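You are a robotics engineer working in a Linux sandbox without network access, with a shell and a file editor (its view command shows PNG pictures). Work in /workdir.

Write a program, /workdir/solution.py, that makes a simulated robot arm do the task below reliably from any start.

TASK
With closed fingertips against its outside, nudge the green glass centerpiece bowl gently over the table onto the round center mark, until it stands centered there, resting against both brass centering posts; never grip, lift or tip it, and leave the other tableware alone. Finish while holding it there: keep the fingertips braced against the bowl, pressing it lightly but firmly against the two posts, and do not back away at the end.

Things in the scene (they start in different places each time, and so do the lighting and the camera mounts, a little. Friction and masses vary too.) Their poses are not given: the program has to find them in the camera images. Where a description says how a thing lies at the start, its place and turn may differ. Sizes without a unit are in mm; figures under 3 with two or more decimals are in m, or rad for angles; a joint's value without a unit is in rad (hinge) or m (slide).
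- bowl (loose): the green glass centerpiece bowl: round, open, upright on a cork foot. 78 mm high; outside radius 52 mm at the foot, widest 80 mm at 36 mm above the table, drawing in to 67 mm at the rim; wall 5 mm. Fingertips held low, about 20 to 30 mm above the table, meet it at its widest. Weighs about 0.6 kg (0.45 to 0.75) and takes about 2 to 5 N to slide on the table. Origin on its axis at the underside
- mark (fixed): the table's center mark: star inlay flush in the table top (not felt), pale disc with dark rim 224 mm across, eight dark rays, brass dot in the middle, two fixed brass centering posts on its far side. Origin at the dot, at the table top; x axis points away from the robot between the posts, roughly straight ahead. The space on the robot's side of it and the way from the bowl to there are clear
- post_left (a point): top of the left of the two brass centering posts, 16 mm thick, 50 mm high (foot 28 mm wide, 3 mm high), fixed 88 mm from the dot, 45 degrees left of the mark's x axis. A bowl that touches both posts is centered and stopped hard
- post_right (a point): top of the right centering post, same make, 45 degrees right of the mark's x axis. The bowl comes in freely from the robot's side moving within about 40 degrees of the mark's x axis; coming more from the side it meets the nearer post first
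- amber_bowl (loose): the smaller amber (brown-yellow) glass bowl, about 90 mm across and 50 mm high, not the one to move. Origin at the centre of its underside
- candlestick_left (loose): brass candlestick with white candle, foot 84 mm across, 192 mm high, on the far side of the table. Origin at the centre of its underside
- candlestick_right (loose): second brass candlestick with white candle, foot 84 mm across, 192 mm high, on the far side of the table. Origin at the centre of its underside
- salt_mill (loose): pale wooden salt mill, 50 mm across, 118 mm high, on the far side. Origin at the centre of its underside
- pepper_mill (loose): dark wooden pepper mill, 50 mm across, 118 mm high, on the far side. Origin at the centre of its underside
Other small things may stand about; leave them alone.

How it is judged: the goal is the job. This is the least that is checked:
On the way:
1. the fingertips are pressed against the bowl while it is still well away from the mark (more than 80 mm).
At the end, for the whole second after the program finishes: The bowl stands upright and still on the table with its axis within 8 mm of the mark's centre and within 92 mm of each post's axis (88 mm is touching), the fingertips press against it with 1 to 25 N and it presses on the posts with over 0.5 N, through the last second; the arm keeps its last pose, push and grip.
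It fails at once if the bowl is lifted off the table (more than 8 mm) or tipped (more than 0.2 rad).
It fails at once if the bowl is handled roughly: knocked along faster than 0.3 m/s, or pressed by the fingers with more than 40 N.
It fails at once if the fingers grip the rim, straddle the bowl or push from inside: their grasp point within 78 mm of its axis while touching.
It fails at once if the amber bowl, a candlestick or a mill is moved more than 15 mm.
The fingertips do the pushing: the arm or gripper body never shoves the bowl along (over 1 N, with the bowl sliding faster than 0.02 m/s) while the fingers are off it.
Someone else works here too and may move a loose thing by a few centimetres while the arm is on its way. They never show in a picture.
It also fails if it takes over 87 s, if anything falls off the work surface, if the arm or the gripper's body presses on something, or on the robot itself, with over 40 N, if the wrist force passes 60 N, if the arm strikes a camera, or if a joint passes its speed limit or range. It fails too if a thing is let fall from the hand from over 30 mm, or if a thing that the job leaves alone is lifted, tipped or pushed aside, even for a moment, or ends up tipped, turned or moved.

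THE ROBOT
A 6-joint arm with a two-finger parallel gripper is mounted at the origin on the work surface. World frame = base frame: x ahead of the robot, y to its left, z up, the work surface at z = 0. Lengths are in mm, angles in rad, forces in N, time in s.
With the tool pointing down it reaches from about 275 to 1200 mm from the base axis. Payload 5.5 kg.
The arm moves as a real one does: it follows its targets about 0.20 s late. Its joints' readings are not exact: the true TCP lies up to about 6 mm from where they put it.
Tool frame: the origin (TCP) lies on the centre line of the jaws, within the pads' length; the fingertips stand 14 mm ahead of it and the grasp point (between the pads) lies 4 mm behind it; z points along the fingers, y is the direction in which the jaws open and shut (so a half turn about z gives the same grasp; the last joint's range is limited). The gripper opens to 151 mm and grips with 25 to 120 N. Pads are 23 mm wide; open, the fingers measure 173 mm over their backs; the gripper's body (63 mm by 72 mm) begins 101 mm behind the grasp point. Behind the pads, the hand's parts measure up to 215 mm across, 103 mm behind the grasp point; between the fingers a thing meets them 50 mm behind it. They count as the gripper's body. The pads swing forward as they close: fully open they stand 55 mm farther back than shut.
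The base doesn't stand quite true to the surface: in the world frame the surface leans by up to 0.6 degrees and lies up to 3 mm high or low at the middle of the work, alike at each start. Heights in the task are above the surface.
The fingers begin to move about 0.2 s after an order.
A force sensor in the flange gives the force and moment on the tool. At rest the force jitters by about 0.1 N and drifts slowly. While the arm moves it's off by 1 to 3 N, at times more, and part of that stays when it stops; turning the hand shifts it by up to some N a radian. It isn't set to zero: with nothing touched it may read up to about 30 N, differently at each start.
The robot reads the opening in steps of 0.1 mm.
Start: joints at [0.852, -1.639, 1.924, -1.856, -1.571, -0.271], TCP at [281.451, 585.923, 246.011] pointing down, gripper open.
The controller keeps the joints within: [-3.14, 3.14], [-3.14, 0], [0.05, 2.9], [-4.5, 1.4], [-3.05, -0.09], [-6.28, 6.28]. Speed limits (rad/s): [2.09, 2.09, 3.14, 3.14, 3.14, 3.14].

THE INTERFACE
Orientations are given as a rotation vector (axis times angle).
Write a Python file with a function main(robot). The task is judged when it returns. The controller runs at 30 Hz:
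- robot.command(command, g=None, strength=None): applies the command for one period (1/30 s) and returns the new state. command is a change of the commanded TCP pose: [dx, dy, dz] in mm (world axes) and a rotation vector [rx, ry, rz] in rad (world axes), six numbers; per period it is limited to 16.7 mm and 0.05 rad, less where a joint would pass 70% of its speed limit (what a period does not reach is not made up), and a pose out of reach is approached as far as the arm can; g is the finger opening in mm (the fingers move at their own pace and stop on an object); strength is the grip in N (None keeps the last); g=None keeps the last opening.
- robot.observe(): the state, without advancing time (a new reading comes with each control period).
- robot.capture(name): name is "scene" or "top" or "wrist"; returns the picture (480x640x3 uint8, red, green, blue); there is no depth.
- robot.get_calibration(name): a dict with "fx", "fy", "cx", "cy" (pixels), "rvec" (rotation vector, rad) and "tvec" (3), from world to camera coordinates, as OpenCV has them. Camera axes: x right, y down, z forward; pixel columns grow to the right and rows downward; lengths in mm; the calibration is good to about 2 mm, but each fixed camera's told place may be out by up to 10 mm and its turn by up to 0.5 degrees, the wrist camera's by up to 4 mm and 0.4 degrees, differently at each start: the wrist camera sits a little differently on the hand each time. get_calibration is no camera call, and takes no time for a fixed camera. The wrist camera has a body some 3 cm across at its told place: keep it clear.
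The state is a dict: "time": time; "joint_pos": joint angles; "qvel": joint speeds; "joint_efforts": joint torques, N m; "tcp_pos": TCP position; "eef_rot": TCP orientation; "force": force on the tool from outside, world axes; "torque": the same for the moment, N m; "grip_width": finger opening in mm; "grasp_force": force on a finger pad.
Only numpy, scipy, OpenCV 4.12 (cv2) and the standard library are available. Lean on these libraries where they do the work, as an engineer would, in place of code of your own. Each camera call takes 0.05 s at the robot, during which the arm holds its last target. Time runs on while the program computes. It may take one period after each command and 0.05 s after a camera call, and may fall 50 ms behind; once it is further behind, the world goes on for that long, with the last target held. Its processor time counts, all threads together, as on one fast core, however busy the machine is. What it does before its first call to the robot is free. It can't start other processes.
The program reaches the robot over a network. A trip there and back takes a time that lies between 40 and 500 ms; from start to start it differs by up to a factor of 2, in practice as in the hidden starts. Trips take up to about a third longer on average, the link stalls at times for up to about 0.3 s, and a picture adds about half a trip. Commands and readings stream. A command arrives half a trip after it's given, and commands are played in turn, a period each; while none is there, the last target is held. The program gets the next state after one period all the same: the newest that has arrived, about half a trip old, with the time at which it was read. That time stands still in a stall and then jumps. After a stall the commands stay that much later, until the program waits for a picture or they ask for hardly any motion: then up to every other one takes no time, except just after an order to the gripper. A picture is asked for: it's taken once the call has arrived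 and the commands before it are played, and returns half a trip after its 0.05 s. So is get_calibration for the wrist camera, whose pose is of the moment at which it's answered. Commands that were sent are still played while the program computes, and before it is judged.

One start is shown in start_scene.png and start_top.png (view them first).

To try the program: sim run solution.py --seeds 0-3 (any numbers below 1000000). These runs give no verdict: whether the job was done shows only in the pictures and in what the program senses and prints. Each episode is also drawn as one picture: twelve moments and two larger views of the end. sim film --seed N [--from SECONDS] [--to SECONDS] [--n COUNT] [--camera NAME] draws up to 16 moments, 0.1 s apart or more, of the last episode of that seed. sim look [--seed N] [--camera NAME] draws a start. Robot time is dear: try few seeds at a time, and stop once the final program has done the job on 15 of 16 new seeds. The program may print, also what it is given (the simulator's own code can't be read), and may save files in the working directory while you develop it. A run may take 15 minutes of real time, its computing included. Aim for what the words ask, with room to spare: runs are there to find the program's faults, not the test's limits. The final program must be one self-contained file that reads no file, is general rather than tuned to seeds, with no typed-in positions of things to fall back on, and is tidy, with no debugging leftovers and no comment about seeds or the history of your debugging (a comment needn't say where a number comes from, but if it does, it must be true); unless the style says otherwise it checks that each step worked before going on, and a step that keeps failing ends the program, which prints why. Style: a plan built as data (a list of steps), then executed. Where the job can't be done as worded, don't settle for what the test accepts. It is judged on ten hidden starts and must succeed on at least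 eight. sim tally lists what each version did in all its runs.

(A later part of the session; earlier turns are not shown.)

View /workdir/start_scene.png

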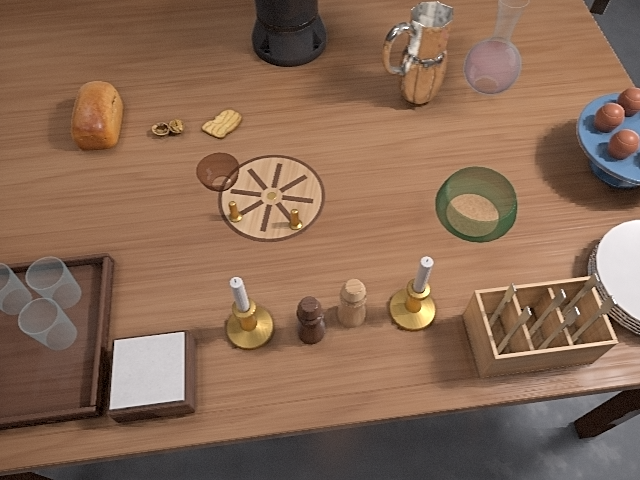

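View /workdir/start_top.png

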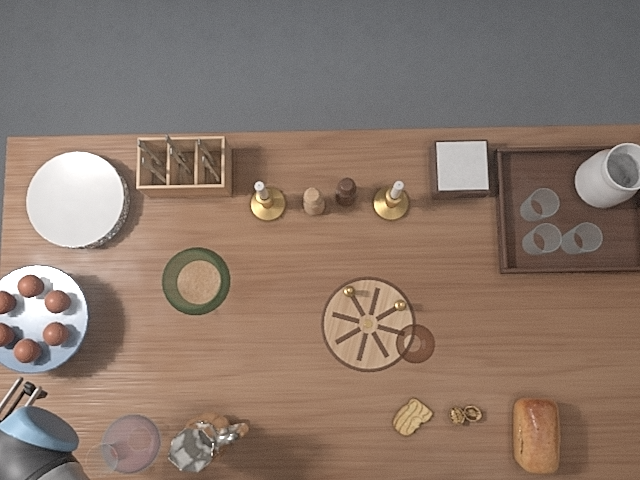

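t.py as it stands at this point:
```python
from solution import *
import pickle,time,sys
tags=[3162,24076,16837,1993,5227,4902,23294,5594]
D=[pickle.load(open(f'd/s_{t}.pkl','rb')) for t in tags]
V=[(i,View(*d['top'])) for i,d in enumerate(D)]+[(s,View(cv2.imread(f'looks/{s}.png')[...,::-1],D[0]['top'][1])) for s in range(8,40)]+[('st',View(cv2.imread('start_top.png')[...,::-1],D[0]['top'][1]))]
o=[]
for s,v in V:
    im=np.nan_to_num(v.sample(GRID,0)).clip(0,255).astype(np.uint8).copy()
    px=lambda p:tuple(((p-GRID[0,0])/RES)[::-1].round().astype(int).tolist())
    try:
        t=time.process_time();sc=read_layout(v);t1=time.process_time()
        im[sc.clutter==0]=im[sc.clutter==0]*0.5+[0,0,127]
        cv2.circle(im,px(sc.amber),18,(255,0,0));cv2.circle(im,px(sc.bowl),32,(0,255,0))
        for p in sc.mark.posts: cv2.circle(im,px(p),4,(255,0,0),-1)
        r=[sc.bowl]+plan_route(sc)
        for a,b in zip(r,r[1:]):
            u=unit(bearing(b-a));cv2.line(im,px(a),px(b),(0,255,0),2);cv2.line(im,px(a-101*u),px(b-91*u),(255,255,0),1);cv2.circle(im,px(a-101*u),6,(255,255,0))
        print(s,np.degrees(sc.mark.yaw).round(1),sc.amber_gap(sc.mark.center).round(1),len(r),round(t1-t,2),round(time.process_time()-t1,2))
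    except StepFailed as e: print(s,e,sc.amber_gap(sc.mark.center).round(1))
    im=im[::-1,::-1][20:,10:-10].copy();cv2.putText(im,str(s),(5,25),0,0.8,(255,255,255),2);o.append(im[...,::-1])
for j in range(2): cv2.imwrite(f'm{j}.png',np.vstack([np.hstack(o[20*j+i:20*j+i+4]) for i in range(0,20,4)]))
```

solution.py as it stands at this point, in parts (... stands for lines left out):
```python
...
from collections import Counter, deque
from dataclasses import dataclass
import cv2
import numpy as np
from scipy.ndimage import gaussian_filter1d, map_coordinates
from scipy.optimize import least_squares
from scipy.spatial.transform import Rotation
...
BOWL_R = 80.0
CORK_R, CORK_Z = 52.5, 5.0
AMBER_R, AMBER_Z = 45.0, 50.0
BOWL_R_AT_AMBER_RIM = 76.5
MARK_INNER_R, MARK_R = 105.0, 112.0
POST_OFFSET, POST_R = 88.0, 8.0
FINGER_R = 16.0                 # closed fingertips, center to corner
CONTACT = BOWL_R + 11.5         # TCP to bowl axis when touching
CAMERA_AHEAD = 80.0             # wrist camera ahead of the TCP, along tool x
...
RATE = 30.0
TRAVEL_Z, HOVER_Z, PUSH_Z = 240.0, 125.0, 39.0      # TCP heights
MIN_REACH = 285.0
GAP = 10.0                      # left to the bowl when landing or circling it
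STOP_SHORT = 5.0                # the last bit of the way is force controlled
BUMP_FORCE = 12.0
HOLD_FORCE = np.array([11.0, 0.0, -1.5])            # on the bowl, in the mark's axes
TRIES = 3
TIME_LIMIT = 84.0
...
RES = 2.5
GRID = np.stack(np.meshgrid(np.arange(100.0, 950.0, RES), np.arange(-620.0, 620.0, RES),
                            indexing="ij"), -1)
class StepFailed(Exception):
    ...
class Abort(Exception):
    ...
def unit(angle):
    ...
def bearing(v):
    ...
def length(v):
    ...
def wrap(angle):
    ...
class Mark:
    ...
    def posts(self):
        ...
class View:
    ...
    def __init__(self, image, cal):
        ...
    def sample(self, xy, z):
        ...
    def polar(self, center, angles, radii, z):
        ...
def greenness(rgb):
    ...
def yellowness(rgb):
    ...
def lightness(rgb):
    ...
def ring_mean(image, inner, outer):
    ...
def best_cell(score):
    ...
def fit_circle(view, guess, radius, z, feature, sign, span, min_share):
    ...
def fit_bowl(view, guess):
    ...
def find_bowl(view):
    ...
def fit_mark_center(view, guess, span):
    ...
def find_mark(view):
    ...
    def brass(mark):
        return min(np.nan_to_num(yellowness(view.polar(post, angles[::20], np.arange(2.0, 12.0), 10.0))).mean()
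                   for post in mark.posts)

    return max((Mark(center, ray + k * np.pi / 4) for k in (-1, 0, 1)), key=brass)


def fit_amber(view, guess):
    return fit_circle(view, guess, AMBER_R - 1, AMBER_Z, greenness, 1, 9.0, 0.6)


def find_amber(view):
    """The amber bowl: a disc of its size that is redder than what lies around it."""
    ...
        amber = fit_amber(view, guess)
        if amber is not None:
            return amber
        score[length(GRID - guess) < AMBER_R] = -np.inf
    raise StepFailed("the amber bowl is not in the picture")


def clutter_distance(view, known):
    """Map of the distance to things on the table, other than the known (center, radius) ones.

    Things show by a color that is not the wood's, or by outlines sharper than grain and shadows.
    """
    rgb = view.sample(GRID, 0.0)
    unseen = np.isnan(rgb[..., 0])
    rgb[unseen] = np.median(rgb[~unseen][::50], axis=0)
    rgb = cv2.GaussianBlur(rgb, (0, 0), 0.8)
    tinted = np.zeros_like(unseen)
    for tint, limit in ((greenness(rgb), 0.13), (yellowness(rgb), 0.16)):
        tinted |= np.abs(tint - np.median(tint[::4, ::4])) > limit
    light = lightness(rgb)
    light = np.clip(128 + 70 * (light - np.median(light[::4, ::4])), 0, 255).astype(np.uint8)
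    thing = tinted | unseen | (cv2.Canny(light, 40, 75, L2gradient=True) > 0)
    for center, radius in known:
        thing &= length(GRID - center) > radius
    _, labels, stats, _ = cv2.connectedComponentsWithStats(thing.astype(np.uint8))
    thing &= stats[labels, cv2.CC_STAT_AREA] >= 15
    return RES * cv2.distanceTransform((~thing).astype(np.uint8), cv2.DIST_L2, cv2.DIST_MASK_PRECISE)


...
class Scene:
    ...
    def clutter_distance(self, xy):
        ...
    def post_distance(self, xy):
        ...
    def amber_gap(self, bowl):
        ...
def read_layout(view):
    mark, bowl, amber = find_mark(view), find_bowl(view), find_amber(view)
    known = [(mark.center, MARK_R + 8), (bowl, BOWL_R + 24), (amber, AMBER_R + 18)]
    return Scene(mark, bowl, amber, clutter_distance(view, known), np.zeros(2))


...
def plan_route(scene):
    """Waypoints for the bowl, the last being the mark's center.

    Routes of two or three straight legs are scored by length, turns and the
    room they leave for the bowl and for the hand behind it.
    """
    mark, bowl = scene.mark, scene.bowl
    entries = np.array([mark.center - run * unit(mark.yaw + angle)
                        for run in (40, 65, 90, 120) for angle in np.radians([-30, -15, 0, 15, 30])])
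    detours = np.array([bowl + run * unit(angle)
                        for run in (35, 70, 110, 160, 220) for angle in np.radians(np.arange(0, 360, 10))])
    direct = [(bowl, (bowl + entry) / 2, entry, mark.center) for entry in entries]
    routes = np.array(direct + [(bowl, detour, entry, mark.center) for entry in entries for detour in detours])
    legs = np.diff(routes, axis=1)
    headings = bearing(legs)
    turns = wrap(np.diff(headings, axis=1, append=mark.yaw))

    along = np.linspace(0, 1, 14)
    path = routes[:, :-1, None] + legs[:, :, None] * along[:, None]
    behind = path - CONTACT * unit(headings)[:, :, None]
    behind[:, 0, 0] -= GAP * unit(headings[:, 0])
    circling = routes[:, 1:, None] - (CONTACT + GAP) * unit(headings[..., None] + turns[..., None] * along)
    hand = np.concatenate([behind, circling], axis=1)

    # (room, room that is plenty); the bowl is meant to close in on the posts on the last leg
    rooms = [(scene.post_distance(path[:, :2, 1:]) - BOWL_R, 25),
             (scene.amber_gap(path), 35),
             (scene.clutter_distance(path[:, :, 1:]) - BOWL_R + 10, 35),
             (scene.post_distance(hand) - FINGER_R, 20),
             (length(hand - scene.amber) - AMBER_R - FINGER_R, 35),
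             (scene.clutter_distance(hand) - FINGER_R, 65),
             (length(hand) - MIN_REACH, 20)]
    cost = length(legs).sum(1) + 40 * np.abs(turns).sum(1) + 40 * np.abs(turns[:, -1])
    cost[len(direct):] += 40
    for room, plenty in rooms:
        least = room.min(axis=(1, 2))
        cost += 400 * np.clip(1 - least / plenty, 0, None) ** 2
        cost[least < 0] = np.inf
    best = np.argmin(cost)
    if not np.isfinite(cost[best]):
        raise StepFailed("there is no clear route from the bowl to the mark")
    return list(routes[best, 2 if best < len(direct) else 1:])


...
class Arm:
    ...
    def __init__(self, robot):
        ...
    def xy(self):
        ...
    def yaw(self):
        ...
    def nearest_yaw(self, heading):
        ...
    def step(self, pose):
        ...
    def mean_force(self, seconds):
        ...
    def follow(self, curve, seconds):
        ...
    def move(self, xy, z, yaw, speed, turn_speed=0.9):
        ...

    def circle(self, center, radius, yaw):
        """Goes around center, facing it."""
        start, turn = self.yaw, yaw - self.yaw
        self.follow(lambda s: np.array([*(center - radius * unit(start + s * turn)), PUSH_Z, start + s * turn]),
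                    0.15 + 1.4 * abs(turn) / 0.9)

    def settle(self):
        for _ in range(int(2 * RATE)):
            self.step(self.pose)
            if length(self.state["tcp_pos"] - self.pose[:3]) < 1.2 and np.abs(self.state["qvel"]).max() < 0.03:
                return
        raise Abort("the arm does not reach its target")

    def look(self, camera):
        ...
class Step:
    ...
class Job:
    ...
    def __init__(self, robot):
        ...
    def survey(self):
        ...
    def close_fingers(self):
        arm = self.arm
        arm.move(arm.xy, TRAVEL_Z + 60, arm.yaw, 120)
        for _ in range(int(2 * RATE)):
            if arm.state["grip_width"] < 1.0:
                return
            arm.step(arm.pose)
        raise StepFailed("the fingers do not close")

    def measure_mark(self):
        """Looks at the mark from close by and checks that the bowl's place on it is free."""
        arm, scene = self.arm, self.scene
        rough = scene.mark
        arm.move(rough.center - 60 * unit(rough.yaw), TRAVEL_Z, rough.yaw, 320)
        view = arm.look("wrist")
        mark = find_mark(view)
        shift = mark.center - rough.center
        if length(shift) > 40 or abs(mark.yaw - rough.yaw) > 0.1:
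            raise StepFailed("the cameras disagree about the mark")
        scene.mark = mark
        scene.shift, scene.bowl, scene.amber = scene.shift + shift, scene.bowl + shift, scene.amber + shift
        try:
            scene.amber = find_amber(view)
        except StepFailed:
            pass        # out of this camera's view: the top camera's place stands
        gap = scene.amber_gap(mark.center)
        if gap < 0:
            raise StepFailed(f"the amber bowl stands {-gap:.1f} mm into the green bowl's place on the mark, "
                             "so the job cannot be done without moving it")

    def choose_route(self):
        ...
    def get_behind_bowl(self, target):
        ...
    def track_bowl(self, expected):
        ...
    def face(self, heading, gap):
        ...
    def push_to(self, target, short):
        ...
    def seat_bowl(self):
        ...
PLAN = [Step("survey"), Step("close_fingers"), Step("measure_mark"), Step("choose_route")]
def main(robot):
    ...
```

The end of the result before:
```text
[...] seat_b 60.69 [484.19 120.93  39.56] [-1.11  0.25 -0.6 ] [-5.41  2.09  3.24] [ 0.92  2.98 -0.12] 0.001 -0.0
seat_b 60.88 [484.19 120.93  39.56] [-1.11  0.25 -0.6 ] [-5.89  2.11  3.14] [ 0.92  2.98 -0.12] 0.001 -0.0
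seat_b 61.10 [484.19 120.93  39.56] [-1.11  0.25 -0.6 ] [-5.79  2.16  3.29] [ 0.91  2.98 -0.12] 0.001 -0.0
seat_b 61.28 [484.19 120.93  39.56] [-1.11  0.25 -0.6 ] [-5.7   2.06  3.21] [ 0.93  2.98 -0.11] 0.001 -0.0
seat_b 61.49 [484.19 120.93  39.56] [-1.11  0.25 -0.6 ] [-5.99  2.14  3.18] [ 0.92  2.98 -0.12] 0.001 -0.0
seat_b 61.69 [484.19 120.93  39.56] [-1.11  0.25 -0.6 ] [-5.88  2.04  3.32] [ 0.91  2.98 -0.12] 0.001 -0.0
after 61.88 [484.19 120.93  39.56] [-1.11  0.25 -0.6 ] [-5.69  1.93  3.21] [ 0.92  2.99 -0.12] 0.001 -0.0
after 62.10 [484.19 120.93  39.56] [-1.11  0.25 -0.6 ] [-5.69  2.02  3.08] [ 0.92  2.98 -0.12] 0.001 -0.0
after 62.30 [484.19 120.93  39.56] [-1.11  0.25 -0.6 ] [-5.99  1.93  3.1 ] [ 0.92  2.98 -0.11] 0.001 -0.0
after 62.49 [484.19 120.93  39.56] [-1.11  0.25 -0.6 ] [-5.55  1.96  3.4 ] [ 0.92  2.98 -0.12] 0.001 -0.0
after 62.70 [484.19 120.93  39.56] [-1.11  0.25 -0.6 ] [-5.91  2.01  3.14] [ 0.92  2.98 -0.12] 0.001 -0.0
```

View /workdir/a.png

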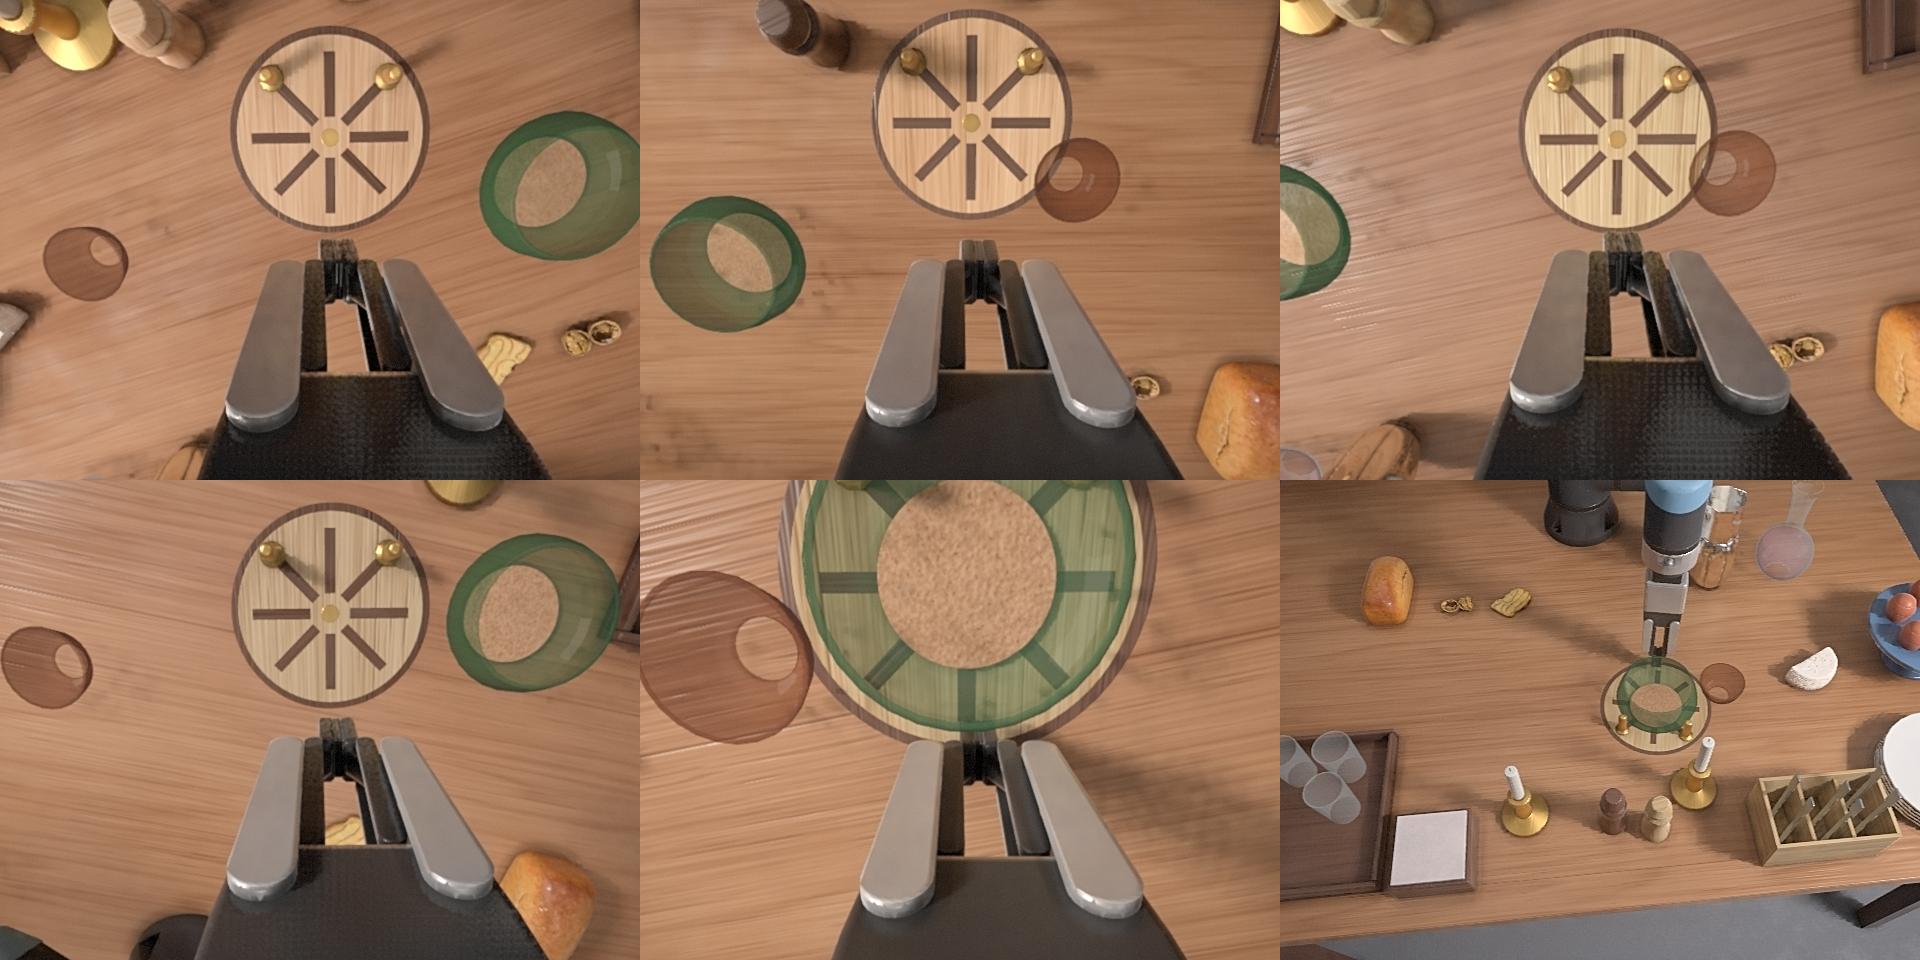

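```bash
cd /workdir; python3 - <<'E'
s=open('solution.py').read()
a=s.index('def fit_amber');b=s.index('def clutter_distance(view')
s=s[:a]+'''def find_amber(view, region):
    """The amber bowl: a disc of its size, redder than its surroundings, in a region of the map."""
    red = -greenness(view.sample(GRID, AMBER_Z))
    red = np.nan_to_num(np.clip(red - np.nanmedian(red[::4, ::4]), -0.02, 0.2))
    score = ring_mean(red, AMBER_R - 14, AMBER_R - 2) - ring_mean(red, AMBER_R + 1, AMBER_R + 10)
    for _ in range(6):
        if not region.any():
            break
        guess = best_cell(np.where(region, score, -np.inf))
        amber = fit_circle(view, guess, AMBER_R - 1, AMBER_Z, greenness, 1, 9.0, 0.6)
        if amber is not None:
            return amber
        region = region & (length(GRID - guess) > AMBER_R)
    return None


'''+s[b:]
s=s.replace('''    mark, bowl, amber = find_mark(view), find_bowl(view), find_amber(view)
''','''    mark, bowl = find_mark(view), find_bowl(view)
    amber = find_amber(view, length(GRID - bowl) > BOWL_R + 20)
    if amber is None:
        raise StepFailed("the amber bowl is not in the picture")
''')
s=s.replace('''        try:
            scene.amber = find_amber(view)
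        except StepFailed:
            pass        # out of this camera's view: the top camera's place stands
''','''        amber = find_amber(view, length(GRID - scene.amber) < 55)
        if amber is not None:       # else out of this view, and the top camera's place stands
            scene.amber = amber
''')
s=s.replace("def settle(self):","def settle(self, tolerance=1.2):").replace("self.pose[:3]) < 1.2 and np.abs(self.state[\"qvel\"]).max() < 0.03:","self.pose[:3]) < tolerance and np.abs(self.state[\"qvel\"]).max() < 0.03:")
s=s.replace('''        for _ in range(int(2 * RATE)):
            self.step(self.pose)
            if length(self.state["tcp_pos"] - self.pose[:3]) < tolerance and np.abs(self.state["qvel"]).max() < 0.03:
                return
        raise Abort("the arm does not reach its target")
''','''        """Waits for the arm to arrive. Under load it rests a little short of its target."""
        for count in range(int(3 * RATE)):
            self.step(self.pose)
            tolerance = 1.2 if count < 0.8 * RATE else 4.0
            short = length(self.state["tcp_pos"] - self.pose[:3])
            if short < tolerance and np.abs(self.state["qvel"]).max() < 0.03:
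                return
        raise Abort("the arm does not reach its target")
''').replace("def settle(self, tolerance=1.2):","def settle(self):")
open('solution.py','w').write(s)
E
python3 t.py | awk '{printf "%s | ", $0}'; cat > t4.py <<'E'
from solution import *
import pickle,glob
for f in sorted(glob.glob('d/r_*.pkl')):
    log,pics=pickle.load(open(f,'rb'))
    if len(pics)<4: continue
    sc=read_layout(View(*pics[0][1:]));v=View(*pics[1][1:]);m=find_mark(v);sh=m.center-sc.mark.center
    a=find_amber(v,length(GRID-sc.amber-sh)<55)
    print(f,sc.amber_gap(sc.mark.center).round(1),None if a is None else ((a-sh-sc.amber).round(1),(length(a-m.center)-121.5).round(1)))
E
echo; python3 t4.py; cat solution.py wrap.txt > dev.py; for s in 11 31 35; do sim run dev.py --seeds $s; done; sim tally | tail -3
```

```text
0 -18.7 184.0 3 0.37 0.21 | 1 23.3 66.8 3 0.36 0.14 | 2 6.8 172.6 3 0.36 0.13 | 3 17.8 116.7 3 0.36 0.13 | 4 there is no clear route from the bowl to the mark -5.2 | 5 -20.8 75.8 3 0.37 0.12 | 6 19.2 162.2 3 0.37 0.13 | 7 -16.8 153.5 3 0.32 0.11 | 8 -15.8 146.8 4 0.36 0.11 | 9 0.4 109.8 3 0.34 0.17 | 10 -8.2 143.0 3 0.37 0.14 | 11 there is no clear route from the bowl to the mark -0.3 | 12 there is no clear route from the bowl to the mark -13.1 | 13 -4.9 27.2 3 0.35 0.12 | 14 23.9 125.2 4 0.35 0.13 | 15 -27.2 52.7 3 0.37 0.14 | 16 2.1 129.5 3 0.37 0.12 | 17 5.2 144.3 3 0.37 0.14 | 18 -13.8 7.6 3 0.36 0.12 | 19 1.9 136.5 4 0.34 0.12 | 20 11.6 72.8 3 0.38 0.13 | 21 -32.8 60.4 4 0.38 0.13 | 22 25.4 55.2 4 0.37 0.13 | 23 -20.7 41.5 3 0.38 0.13 | 24 -1.4 176.8 4 0.38 0.12 | 25 -19.2 177.8 3 0.34 0.13 | 26 15.0 98.5 4 0.36 0.13 | 27 there is no clear route from the bowl to the mark -51.6 | 28 -23.2 32.4 3 0.35 0.11 | 29 -12.2 80.5 3 0.35 0.12 | 30 -9.0 200.0 3 0.35 0.12 | 31 there is no clear route from the bowl to the mark -1.5 | 32 11.7 135.0 3 0.37 0.13 | 33 7.2 77.0 3 0.34 0.13 | 34 -7.7 74.5 3 0.38 0.12 | 35 12.3 188.1 4 0.32 0.13 | 36 -22.5 58.9 3 0.39 0.13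 | 37 -14.5 169.2 3 0.39 0.14 | 38 25.5 21.3 3 0.39 0.13 | 39 -20.1 186.3 4 0.39 0.14 | st there is no clear route from the bowl to the mark -11.0 | 
d/r_548_48.pkl 127.2 (array([-1. , -1.9]), np.float64(129.3))
d/r_554_-97.pkl 188.3 (array([-0.2, -3.1]), np.float64(185.5))
d/r_570_107.pkl 8.7 (array([-0.4,  3.1]), np.float64(11.9))
d/r_587_-138.pkl 0.9 (array([-0.1, -0.4]), np.float64(1.2))
d/r_617_-57.pkl 184.0 (array([-4.3,  1.7]), np.float64(186.3))
d/r_618_-89.pkl 2.7 (array([-0.3, -0.2]), np.float64(3.0))
seed 11: ran (46.97 s, 0.87 s of it while the program computed)
  peaks (forces smoothed over 0.04 s; joint_speed as a share of its limit): {'wrist_N': 13.66, 'joint_speed': 0.44}
  printed:
    survey 0.2 () bowl [455.3 191.5] mark [606.7 -85.2] -1 ambergap 2.7
    close_fingers 1.3 () bowl [455.3 191.5]
    measure_mark 5.4 () bowl [466.6 187.5] mark [618.  -89.2] -1 ambergap 3.0
    choose_route 8.5 () bowl [466.2 198.6]
    get_behind_bowl 13.4 (array([562.1, -56. ]),) bowl [466.5 198.1]
    push_to 27.4 (array([562.1, -56. ]), 0.0) bowl [562.2 -56.1]
    push_to 35.3 (array([618. , -89.2]), 5.0) bowl [614.3 -85.3]
    Holding: the bowl is 1.2 mm off center, -1.2 and -0.3 mm from the posts, pressed with 9.7 N
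    seat_bowl 44.0 () bowl [619.1 -86.6]
    tag 617_-87
seed 11 drawn, picture: /workdir/pics/film_18_11.png
1 run
seed 31: ran (56.08 s, 0.66 s of it while the program computed)
  peaks (forces smoothed over 0.04 s; joint_speed as a share of its limit): {'wrist_N': 14.83, 'joint_speed': 0.42}; upsets: ['bowl was moved 18 mm at 7.6 s']
  printed:
    survey 0.2 () bowl [587.1 271.7] mark [ 596.5 -128.9] -13 ambergap 0.9
    close_fingers 1.2 () bowl [587.1 271.7]
    measure_mark 5.4 () bowl [578.  262.5] mark [ 587.5 -138.2] -13 ambergap 1.2
    choose_route 8.9 () bowl [571.8 291.4]
    get_behind_bowl 14.3 (array([539.8, -94. ]),) bowl [571.9 289.7]
    push_to 35.4 (array([539.8, -94. ]), 0.0) bowl [540.7 -94.1]
    push_to 43.9 (array([ 587.5, -138.2]), 5.0) bowl [ 583.6 -134.6]
    Holding: the bowl is 0.7 mm off center, -0.7 and 0.0 mm from the posts, pressed with 9.5 N
    seat_bowl 53.0 () bowl [ 588.9 -136.4]
    tag 588_-136
seed 31 drawn, picture: /workdir/pics/film_19_31.png
1 run
seed 35: ran (47.69 s, 0.6 s of it while the program computed)
  peaks (forces smoothed over 0.04 s; joint_speed as a share of its limit): {'wrist_N': 13.7, 'joint_speed': 0.34}; upsets: ['bowl was moved 22 mm at 4.8 s']
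  printed:
    survey 0.2 () bowl [ 590.7 -273. ] mark [554.6 -95.4] 12 ambergap 188.3
    close_fingers 1.2 () bowl [ 590.7 -273. ]
    measure_mark 5.3 () bowl [ 591.1 -275.6] mark [554.9 -98. ] 12 ambergap 185.5
    choose_route 9.0 () bowl [ 600.5 -297.6]
    get_behind_bowl 14.2 (array([ 505.2, -242.6]),) bowl [ 601.  -294.4]
    push_to 20.5 (array([ 505.2, -242.6]), 0.0) bowl [ 507.3 -242.7]
    push_to 31.3 (array([ 515.9, -106.6]), 0.0) bowl [ 516.3 -106.6]
    push_to 37.5 (array([554.9, -98. ]), 5.0) bowl [550.1 -97.7]
    Holding: the bowl is 1.4 mm off center, -1.0 and -0.9 mm from the posts, pressed with 10.3 N
    seat_bowl 44.8 () bowl [556.3 -97.1]
    tag 554_-97
seed 35 drawn, picture: /workdir/pics/film_20_35.png
1 run
version 4, dev.py: 5 runs, on seeds 0,11,18,31,35; peak wrist force 15 N, highest fall 0 mm, largest shift of a thing to be left alone 0 mm
version 5, dev.py: 3 runs, on seeds 11,31,35; peak wrist force 15 N, highest fall 0 mm, largest shift of a thing to be left alone 1 mm
The program as it stands hasn't run.
```

```bash
cd /workdir; cat > t5.py <<'E'
from solution import *
import pickle,sys
o=[]
for t in sys.argv[1:]:
    log,pics=pickle.load(open(f'd/r_{t}.pkl','rb'))
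    sc=read_layout(View(*pics[0][1:]));v=View(*pics[1][1:]);m=find_mark(v);sh=m.center-sc.mark.center
    a=find_amber(v,length(GRID-sc.amber-sh)<55);print(t,'start',(a-m.center).round(1),length(a-m.center).round(1))
    for p in pics[-9:]:
        if p[0]!='wrist':continue
        v=View(*p[1:]);a2=fit_circle(v,a,44,50,greenness,1,9,0.35);c=fit_mark_center(v,m.center,6);b=find_bowl(v)
        if a2 is not None: print('  amber-mark',None if c is None else ((a2-c).round(1),length(a2-c).round(1)),'amber',(a2-a).round(1),'amber-bowl',length(a2-b).round(1),(b-m.center).round(1))
    o.append(np.vstack([pics[-1][1],pics[-2][1]])[...,::-1])
cv2.imwrite('a.png',np.hstack(o))
E
python3 t5.py 617_-87 588_-136
```

View /workdir/a.png

```text
617_-87 start [ -59.6 -109.3] 124.5
  amber-mark (array([ -59.6, -110.3]), np.float64(125.4)) amber [-0.2  3.4] amber-bowl 123.1 [-21.8  11.1]
  amber-mark (array([ -59.8, -110.3]), np.float64(125.4)) amber [-1.   3.6] amber-bowl 123.5 [-3.8  3.9]
  amber-mark (array([ -60.1, -110.8]), np.float64(126.0)) amber [-0.5  0.6] amber-bowl 127.1 [1.  2.6]
  amber-mark (array([ -60.2, -110.7]), np.float64(126.0)) amber [-0.5  0.7] amber-bowl 127.0 [1.  2.6]
588_-136 start [ -58.6 -107.8] 122.7
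  amber-mark (array([ -59.7, -109.4]), np.float64(124.7)) amber [-0.3 -0.2] amber-bowl 125.3 [1.4 1.8]
  amber-mark (array([ -59.6, -109.4]), np.float64(124.6)) amber [-0.3 -0.2] amber-bowl 125.3 [1.4 1.8]
```

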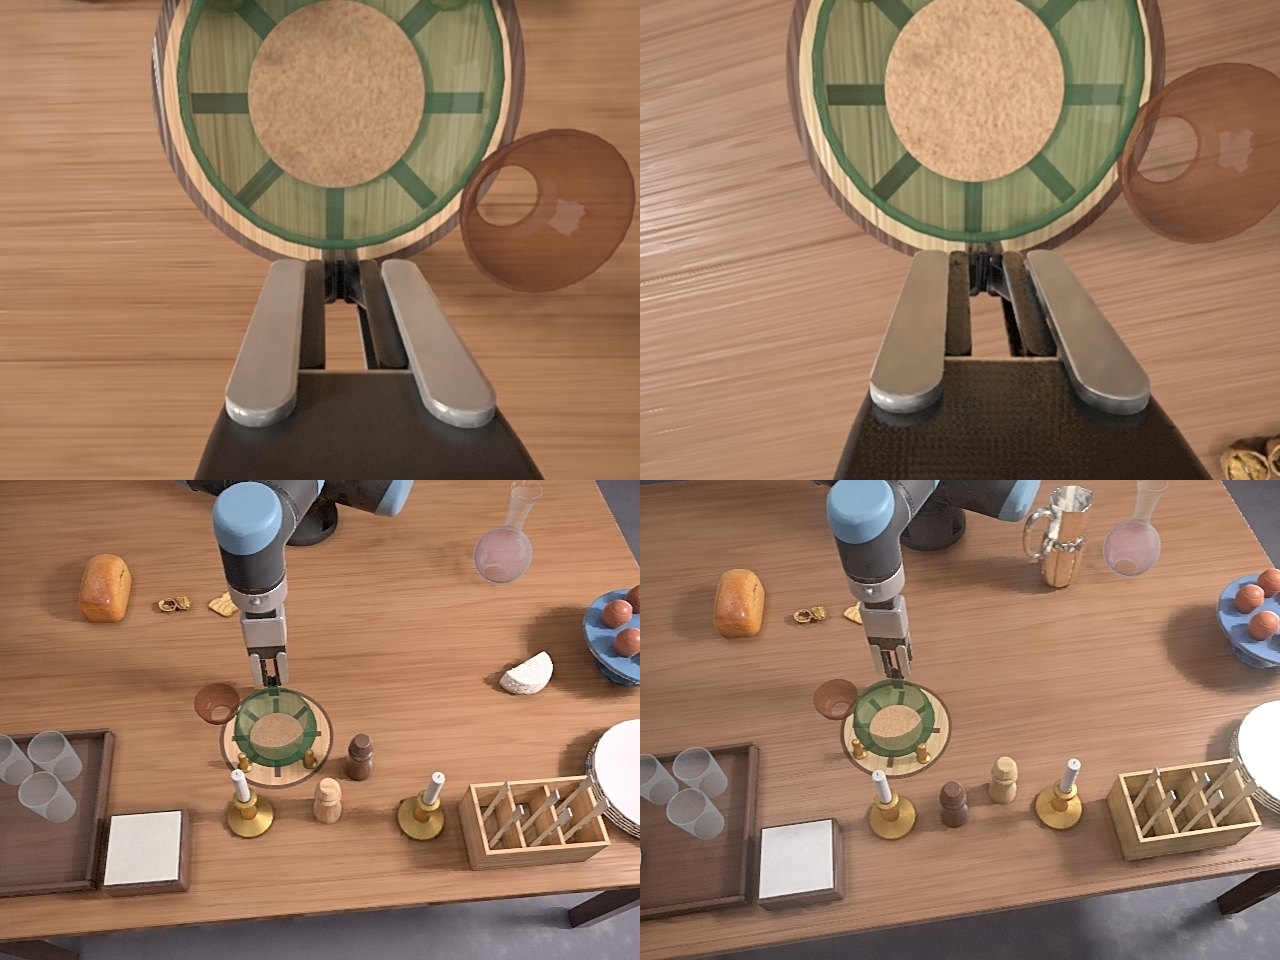

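```bash
cd /workdir; python3 - <<'E'
import pickle,numpy as np
for t,T,b in [('570_107',9.7,(523,-268)),('588_-136',7.6,(585,272)),('554_-97',4.8,(591,-275))]:
    log,_=pickle.load(open(f'd/r_{t}.pkl','rb'))
    for dt in(-1.5,-1,-.5,0):
        s=min(log,key=lambda l:abs(l[2]['time']-T-dt))[2];d=s['tcp_pos']-[*b,0];print(t,dt,np.hypot(*d[:2]).round(),d[2].round(),np.linalg.norm(d).round())
s=open('solution.py').read()
s=s.replace('''                        for run in (40, 65, 90, 120) for angle in np.radians([-30, -15, 0, 15, 30])])''','''                        for run in (40, 65, 90, 120) for angle in np.radians([-39, -30, -15, 0, 15, 30, 39])])''')
s=s.replace('''    cost[len(direct):] += 40
''','''    cost[len(direct):] += 40
    # A steep entry skirts a post: worth it only to keep the bowl's sway off the amber bowl
    cost += 120 * (np.abs(turns[:, -1]) > np.radians(35))
    sway = np.minimum(0.3 * length(path - mark.center), 6)
    cost += 100 * np.clip(sway - scene.amber_gap(path), 0, None).max(axis=(1, 2))
''')
open('solution.py','w').write(s)
E
cat > t6.py <<'E'
from solution import *
import pickle,sys
for t in ['617_-87','588_-136','570_107','548_48']:
    log,pics=pickle.load(open(f'd/r_{t}.pkl','rb'));sc=read_layout(View(*pics[0][1:]));r=plan_route(sc)
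    print(t,np.degrees(bearing(r[-1]-r[-2])-sc.mark.yaw).round(),length(r[-1]-r[-2]),len(r))
E
python3 t6.py
```

```text
570_107 -1.5 77.0 240.0 252.0
570_107 -1 78.0 240.0 252.0
570_107 -0.5 105.0 239.0 261.0
570_107 0 107.0 196.0 223.0
588_-136 -1.5 384.0 240.0 453.0
588_-136 -1 313.0 240.0 395.0
588_-136 -0.5 185.0 240.0 303.0
588_-136 0 59.0 240.0 247.0
554_-97 -1.5 523.0 268.0 587.0
554_-97 -1 404.0 258.0 479.0
554_-97 -0.5 272.0 247.0 367.0
554_-97 0 201.0 241.0 314.0
617_-87 -30.0 89.99999999999997 2
588_-136 -30.0 64.99999999999999 2
570_107 30.0 65.0 2
548_48 -0.0 40.000000000000014 3
```

```bash
cd /workdir; sed -i 's/cost += 120 \* (np.abs(turns/cost += 80 * (np.abs(turns/; s/np.minimum(0.3 \* length(path - mark.center), 6)/np.minimum(0.5 * length(path - mark.center), 8)/' solution.py; python3 t6.py; python3 t.py >/dev/null; sed -i 's/^VERB=0/VERB=1/' wrap.txt; cat solution.py wrap.txt > dev.py; sim run dev.py --seeds 11; sim tally | tail -2; sed -i 's/^VERB=1/VERB=0/' wrap.txt;cat solution.py wrap.txt > dev.py;  sim run dev.py --seeds 7,15,39,4; sim tally | tail -2
```

```text
617_-87 -39.0 119.99999999999996 2
588_-136 -39.0 64.99999999999999 2
570_107 30.0 65.0 2
548_48 -0.0 40.000000000000014 3
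seed 11: ran (49.73 s, 1.26 s of it while the program computed)
  peaks (forces smoothed over 0.04 s; joint_speed as a share of its limit): {'wrist_N': 14.0, 'joint_speed': 0.44}
  printed:
    survey 0.2 () bowl [455.3 191.5] mark [606.7 -85.2] -1 ambergap 2.7
    close_fingers 1.3 () bowl [455.3 191.5]
    measure_mark 5.4 () bowl [466.6 187.5] mark [618.  -89.2] -1 ambergap 3.0
    choose_route 8.5 () bowl [466.2 198.6]
       t 13.9 err [ 0.3 -0.1] rel [-151.2  287.7] c 91.5 amber 286.0
    get_behind_bowl 13.9 (array([525.7, -12.6]),) bowl [466.8 198.5]
       t 16.0 err [1.2 5.4] rel [-140.2  258. ] c 91.5 amber 254.6
       t 18.1 err [-0.3 -0.2] rel [-131.   221.6] c 86.6 amber 217.0
       t 20.0 err [0.2 0.1] rel [-121.1  185.4] c 86.7 amber 179.6
       t 21.8 err [-0.  0.] rel [-111.5  149.2] c 86.6 amber 142.2
       t 23.7 err [0.1 0. ] rel [-101.9  112.9] c 86.6 amber 104.8
       t 25.5 err [-0.1 -0.1] rel [-92.4  76.6] c 86.6 amber 67.3
    push_to 25.5 (array([525.7, -12.6]), 0.0) bowl [525.6 -12.7]
       t 29.1 err [-0.8 -2.3] rel [-78.4  62. ] c 86.7 amber 50.9
       t 30.9 err [1.4 1.4] rel [-62.1  51.6] c 87.6 amber 39.4
       t 32.9 err [0.8 2.1] rel [-46.8  41.6] c 87.8 amber 30.0
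       t 35.0 err [-0.1  0.1] rel [-32.5  28.9] c 87.1 amber 19.4
       t 36.7 err [-0.1 -0.1] rel [-18.3  16. ] c 87.0 amber 10.5
       t 38.6 err [0.9 1.1] rel [-2.8  4.4] c 86.9 amber 5.6
    push_to 38.6 (array([618. , -89.2]), 5.0) bowl [615.2 -84.8]
       t 46.1 err [1.3 2.6] rel [1.3 2.6] c 86.9 amber 6.0
    Holding: the bowl is 1.4 mm off center, -1.3 and -0.5 mm from the posts, pressed with 9.8 N
    seat_bowl 46.8 () bowl [619.3 -86.6]
    tag 618_-87
seed 11 drawn, picture: /workdir/pics/film_21_11.png
1 run
version 6, dev.py: 1 runs, on seeds 11; peak wrist force 14 N, highest fall 0 mm, largest shift of a thing to be left alone 1 mm
The program as it stands hasn't run.
seed 7: ran (37.31 s, 0.75 s of it while the program computed)
  peaks (forces smoothed over 0.04 s; joint_speed as a share of its limit): {'wrist_N': 15.28, 'joint_speed': 0.35}
  printed:
    survey 0.2 () bowl [489.  178.6] mark [536.1  85.1] -17 ambergap 153.4
    close_fingers 1.3 () bowl [489.  178.6]
    measure_mark 4.6 () bowl [490.8 182.8] mark [538.   89.3] -16 ambergap 153.4
    choose_route 8.0 () bowl [494.3 186.8]
    get_behind_bowl 13.7 (array([503.8, 110.2]),) bowl [493.1 185.3]
    push_to 18.8 (array([503.8, 110.2]), 0.0) bowl [504.8 109.9]
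    push_to 24.6 (array([538. ,  89.3]), 5.0) bowl [534.5  93. ]
    Holding: the bowl is 1.9 mm off center, -1.3 and -1.4 mm from the posts, pressed with 9.7 N
    seat_bowl 34.4 () bowl [540.7  89.3]
    tag 538_89
seed 15: ran (49.09 s, 0.54 s of it while the program computed)
  peaks (forces smoothed over 0.04 s; joint_speed as a share of its limit): {'wrist_N': 20.06, 'joint_speed': 0.37}
  printed:
    survey 0.2 () bowl [588.9 138.2] mark [513.6 -17.4] -26 ambergap 56.2
    close_fingers 1.3 () bowl [588.9 138.2]
    measure_mark 4.9 () bowl [593.3 137. ] mark [518.  -18.7] -26 ambergap 58.3
    choose_route 9.1 () bowl [598.5 134.7]
    get_behind_bowl 14.1 (array([467.1,  55.6]),) bowl [595.  133.6]
    push_to 23.9 (array([467.1,  55.6]), 0.0) bowl [467.   55.7]
    push_to 36.5 (array([518. , -18.7]), 5.0) bowl [515.8 -14.1]
    Holding: the bowl is 0.4 mm off center, -0.4 and -0.2 mm from the posts, pressed with 9.4 N
    seat_bowl 46.3 () bowl [519.5 -19.3]
    tag 519_-19
seed 39: ran (42.22 s, 0.98 s of it while the program computed)
  peaks (forces smoothed over 0.04 s; joint_speed as a share of its limit): {'wrist_N': 13.3, 'joint_speed': 0.39}
  printed:
    survey 0.2 () bowl [490.8 257.7] mark [542.7  89.7] -20 ambergap 192.9
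    close_fingers 1.4 () bowl [490.8 257.7]
    measure_mark 4.5 () bowl [492.6 260.7] mark [544.5  92.7] -20 ambergap 192.9
    choose_route 7.5 () bowl [491.5 266.1]
    get_behind_bowl 13.1 (array([515.4, 200.4]),) bowl [490.9 264.2]
    push_to 17.1 (array([515.4, 200.4]), 0.0) bowl [518.1 201. ]
    push_to 24.7 (array([511.6, 115.4]), 0.0) bowl [509.8 115.8]
    push_to 30.7 (array([544.5,  92.7]), 5.0) bowl [538.3  94.3]
    Holding: the bowl is 1.1 mm off center, 1.1 and 0.5 mm from the posts, pressed with 9.6 N
    seat_bowl 39.4 () bowl [543.7  92.8]
    tag 544_92
seed 4: ran (10.39 s, 0.76 s of it while the program computed)
  peaks (forces smoothed over 0.04 s; joint_speed as a share of its limit): {'wrist_N': 2.32, 'joint_speed': 0.31}
  printed:
    survey 0.3 () bowl [449.6 213.8] mark [612.4 -68.5] -9 ambergap -5.1
    close_fingers 1.4 () bowl [449.6 213.8]
    Trying again after measure_mark: the amber bowl stands 4.6 mm into the green bowl's place on the mark, so the job cannot be done without moving it
    Trying again after measure_mark: the amber bowl stands 4.6 mm into the green bowl's place on the mark, so the job cannot be done without moving it
    Stopped, measure_mark keeps failing: the amber bowl stands 4.6 mm into the green bowl's place on the mark, so the job cannot be done without moving it
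    tag 624_-69
seed 4 drawn, picture: /workdir/pics/film_25_4.png
seed 7 drawn, picture: /workdir/pics/film_25_7.png
seed 15 drawn, picture: /workdir/pics/film_25_15.png
seed 39 drawn, picture: /workdir/pics/film_25_39.png
4 run
version 7, dev.py: 4 runs, on seeds 4,7,15,39; peak wrist force 20 N, highest fall 0 mm, largest shift of a thing to be left alone 0 mm
The program as it stands hasn't run.
```

```bash
cd /workdir; python3 t5.py 618_-87 570_107 519_-19; python3 - <<'E'
import pickle,numpy as np
np.set_printoptions(precision=2,suppress=True,linewidth=200)
for t in ['519_-19','618_-87']:
    log,_=pickle.load(open(f'd/r_{t}.pkl','rb'))
    F=np.array([l[2]['force'] for l in log]);T=np.array([l[2]['torque'] for l in log])
    print(t)
    for i in range(15,len(log),15):
        d=np.linalg.norm(F[i:i+15]-F[i-15:i].mean(0),axis=1).max()
        if d>2.5 or (t[0]=='6' and log[i][2]['time']>31):print(' ',log[i][0],round(log[i][2]['time'],1),log[i][2]['tcp_pos'],round(d,1),T[i:i+15].mean(0))
E
sim film --seed 11 --from 0 --to 49 --n 4 --camera top
```

```text
618_-87 start [ -59.6 -109.3] 124.5
  amber-mark (array([ -59.5, -110.7]), np.float64(125.7)) amber [-0.3  4.3] amber-bowl 123.4 [-2.8  4.4]
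  amber-mark (array([ -60.5, -110.9]), np.float64(126.3)) amber [-0.8  0.4] amber-bowl 127.5 [1.3 2.6]
  amber-mark (array([ -60.4, -110.9]), np.float64(126.3)) amber [-0.8  0.5] amber-bowl 127.4 [1.3 2.6]
570_107 start [-14.3 132.6] 133.4
  amber-mark (array([-13.3, 133.3]), np.float64(134.0)) amber [ 2.3 -0.8] amber-bowl 134.9 [-4.9 -3. ]
  amber-mark (array([-14.9, 133.9]), np.float64(134.7)) amber [-0.4  1.7] amber-bowl 134.8 [0.5 0.3]
519_-19 start [ -45.4 -174. ] 179.8
519_-19
  measure_mark 2.5 [326.47 442.93 285.51] 3.3 [ 0.36 -0.19  0.02]
  measure_mark 3.0 [369.88 302.78 270.83] 3.1 [ 0.31 -0.26 -0.08]
  measure_mark 3.4 [404.46 190.92 259.03] 2.7 [ 0.21 -0.32 -0.16]
  measure_mark 4.0 [442.85  64.4  245.81] 2.5 [ 0.12 -0.36 -0.22]
  choose_route 7.9 [624.87 164.37 240.09] 2.7 [-0.   -0.22 -0.21]
  push_to 15.0 [672.33 180.66  39.01] 3.3 [ 0.27 -0.58 -0.13]
  push_to 25.9 [495.83 150.54  39.06] 2.5 [ 0.02 -0.27 -0.3 ]
  push_to 26.4 [458.54 154.48  39.07] 2.7 [ 0.07 -0.3  -0.32]
  push_to 29.2 [425.93 115.54  38.98] 2.8 [ 0.27 -0.14 -0.33]
  seat_bowl 36.7 [467.07  62.64  39.01] 2.8 [ 0.11 -0.37 -0.32]
  seat_bowl 39.7 [433.61  25.24  38.92] 2.7 [ 0.51  0.46 -0.25]
  seat_bowl 40.2 [434.81  24.63  38.86] 3.4 [ 0.56  0.68 -0.26]
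  seat_bowl 41.7 [438.59  22.79  38.85] 16.1 [ 1.6   2.81 -0.3 ]
  seat_bowl 42.2 [439.31  22.49  38.64] 8.1 [ 2.47  4.61 -0.33]
  seat_bowl 42.7 [439.3   22.51  38.72] 6.5 [ 2.26  3.76 -0.31]
  seat_bowl 43.2 [439.25  22.56  38.84] 3.5 [ 2.14  3.25 -0.3 ]
618_-87
  measure_mark 3.5 [439.03 190.65 264.65] 2.6 [-0.19  0.    0.2 ]
  choose_route 6.4 [535.63 -46.12 240.01] 4.3 [-0.12  0.04  0.13]
  choose_route 6.9 [504.56  61.06 240.05] 3.1 [-0.01  0.04  0.05]
  choose_route 7.4 [467.74 186.13 240.03] 2.8 [ 0.13  0.04 -0.03]
  push_to 14.4 [440.77 291.11  39.  ] 4.1 [ 0.16  0.04 -0.06]
  push_to 31.3 [486.11  16.15  38.96] 2.0 [0.02 0.11 0.06]
  push_to 31.8 [489.58  17.33  38.92] 2.0 [0.26 0.49 0.05]
  push_to 32.3 [498.24  10.21  38.96] 0.9 [0.25 0.49 0.05]
  push_to 33.1 [502.84   6.54  38.96] 2.5 [-0.01  0.11  0.06]
  push_to 33.6 [506.25   9.93  38.95] 2.0 [0.34 0.43 0.06]
  push_to 34.1 [514.41   2.95  38.96] 0.9 [0.33 0.43 0.06]
  push_to 35.1 [520.47  -2.43  38.99] 2.4 [0.11 0.18 0.06]
  push_to 35.6 [520.61  -2.72  38.94] 1.7 [0.34 0.45 0.06]
  push_to 36.1 [528.86 -10.01  38.97] 1.0 [0.33 0.44 0.06]
  push_to 36.9 [534.79 -15.27  38.99] 2.1 [0.08 0.14 0.06]
  push_to 37.4 [533.91 -15.45  38.99] 1.7 [0.26 0.39 0.06]
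  push_to 37.8 [540.19 -20.97  38.96] 1.5 [0.39 0.45 0.06]
  seat_bowl 38.7 [548.79 -28.49  38.97] 2.9 [0.14 0.2  0.06]
  seat_bowl 39.2 [544.56 -23.58  38.99] 1.4 [-0.    0.04  0.06]
  seat_bowl 39.7 [535.48 -29.9   38.99] 2.0 [-0.03  0.05  0.11]
  seat_bowl 40.2 [522.17 -58.91  39.  ] 2.1 [-0.13  0.07  0.16]
  seat_bowl 40.7 [518.74 -82.68  38.99] 1.1 [-0.11  0.05  0.17]
  seat_bowl 41.2 [525.99 -83.75  39.  ] 0.6 [-0.1   0.04  0.17]
  seat_bowl 41.7 [526.3  -83.75  38.99] 1.6 [-0.12  0.37  0.16]
  seat_bowl 42.2 [527.46 -83.75  38.93] 2.1 [-0.11  0.66  0.16]
  seat_bowl 42.7 [528.74 -83.73  38.88] 2.9 [0.13 1.35 0.15]
  seat_bowl 43.2 [530.07 -83.69  38.85] 7.4 [0.18 2.3  0.14]
  seat_bowl 43.7 [530.78 -83.67  38.74] 6.8 [0.15 4.15 0.11]
  seat_bowl 44.2 [530.88 -83.64  38.75] 2.3 [0.03 4.06 0.11]
  seat_bowl 44.7 [530.86 -83.6   38.82] 2.4 [-0.06  3.82  0.11]
  seat_bowl 45.2 [530.85 -83.59  38.88] 1.6 [-0.1   3.7   0.11]
  seat_bowl 45.7 [530.85 -83.58  38.91] 0.9 [-0.1   3.71  0.11]
  seat_bowl 46.4 [530.86 -83.57  38.93] 0.4 [-0.09  3.71  0.11]
  after 46.9 [530.86 -83.57  38.93] 0.4 [-0.09  3.71  0.11]
  after 47.4 [530.86 -83.57  38.93] 0.4 [-0.09  3.71  0.11]
picture: /workdir/pics/part_0_11.png
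```

```bash
cd /workdir; cat > t7.py <<'E'
from solution import *
import pickle,glob
np.set_printoptions(precision=1,suppress=True,linewidth=200)
for f in sorted(glob.glob('d/r_*.pkl')):
    log,pics=pickle.load(open(f,'rb'))
    if len(pics)<12: continue
    m=find_mark(View(*pics[1][1:]));s=f+' '
    for p in pics[5:]:
        if p[0]!='wrist':continue
        v=View(*p[1:]);b=find_bowl(v);d=length(b-m.center)
        if d<90:
            c=fit_mark_center(v,m.center,9.);s+=' %d:%s'%(d,None if c is None else c-m.center)
    print(s)
E
python3 t7.py
```

```text
d/r_519_-19.pkl  72:[ 3.8 -1.7] 55:[ 3.8 -1.8] 38:[ 3.4 -1.4] 21:[ 3.3 -1.2] 5:[ 3.  -0.9] 1:[ 1.  -0.5] 1:[ 1.  -0.6]
d/r_538_89.pkl  70:[3.6 1. ] 53:[3.2 1.9] 39:[3.3 2. ] 23:[1.7 1.2] 5:[1.3 1.1] 2:[0.9 0.5] 2:[0.9 0.5]
d/r_544_92.pkl  84:[-0.9  2.1] 68:[-0.8  2.3] 53:[-0.8  2.5] 41:[-0.8  2.7] 22:[0.3 0.5] 6:[0.2 0.2] 0:[0.3 0.2] 0:[0.3 0.2]
d/r_548_48.pkl  86:[1.6 5.9] 76:[0.9 4.9] 67:[0.7 5.2] 51:[0.2 1.6] 36:[-0.3  1.3] 21:[-0.5  1.4] 5:[-0.8  1.3] 0:[-0.2  0.4] 0:[-0.2  0.4]
d/r_554_-97.pkl  89:[ 3.  -0.6] 60:[ 3.2 -1.2] 48:[ 3.7 -1.3] 39:[ 3.7 -1.4] 19:[0.2 0.6] 4:[-0.1  0.8] 1:[0.  0.5] 1:[0.  0.5]
d/r_570_107.pkl  78:[ 7.1 -1.4] 66:[ 6.9 -2. ] 49:[ 3.1 -1.2] 34:[ 2.  -1.4] 20:[ 1.8 -1.4] 5:[ 1.4 -1.6] 0:[0.2 0.4]
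d/r_588_-136.pkl  77:[-3.1  5.8] 64:[-3.   5.9] 43:[-1.   1.9] 24:[-1.2  2.2] 5:[-1.5  2.4] 2:[0.8 1.4] 2:[0.7 1.4]
d/r_617_-87.pkl  64:[1.6 8.6] 42:[-0.2  4.9] 24:[-0.3  4.4] 5:[-0.9  4.6] 2:[-0.1  2. ] 2:[0. 2.]
d/r_618_-87.pkl  80:[1.7 4.5] 62:[0.5 5.2] 43:[-0.2  6. ] 24:[-0.3  5.9] 5:[-0.4  5.7] 2:[-0.  2.] 2:[-0.1  2. ]
```

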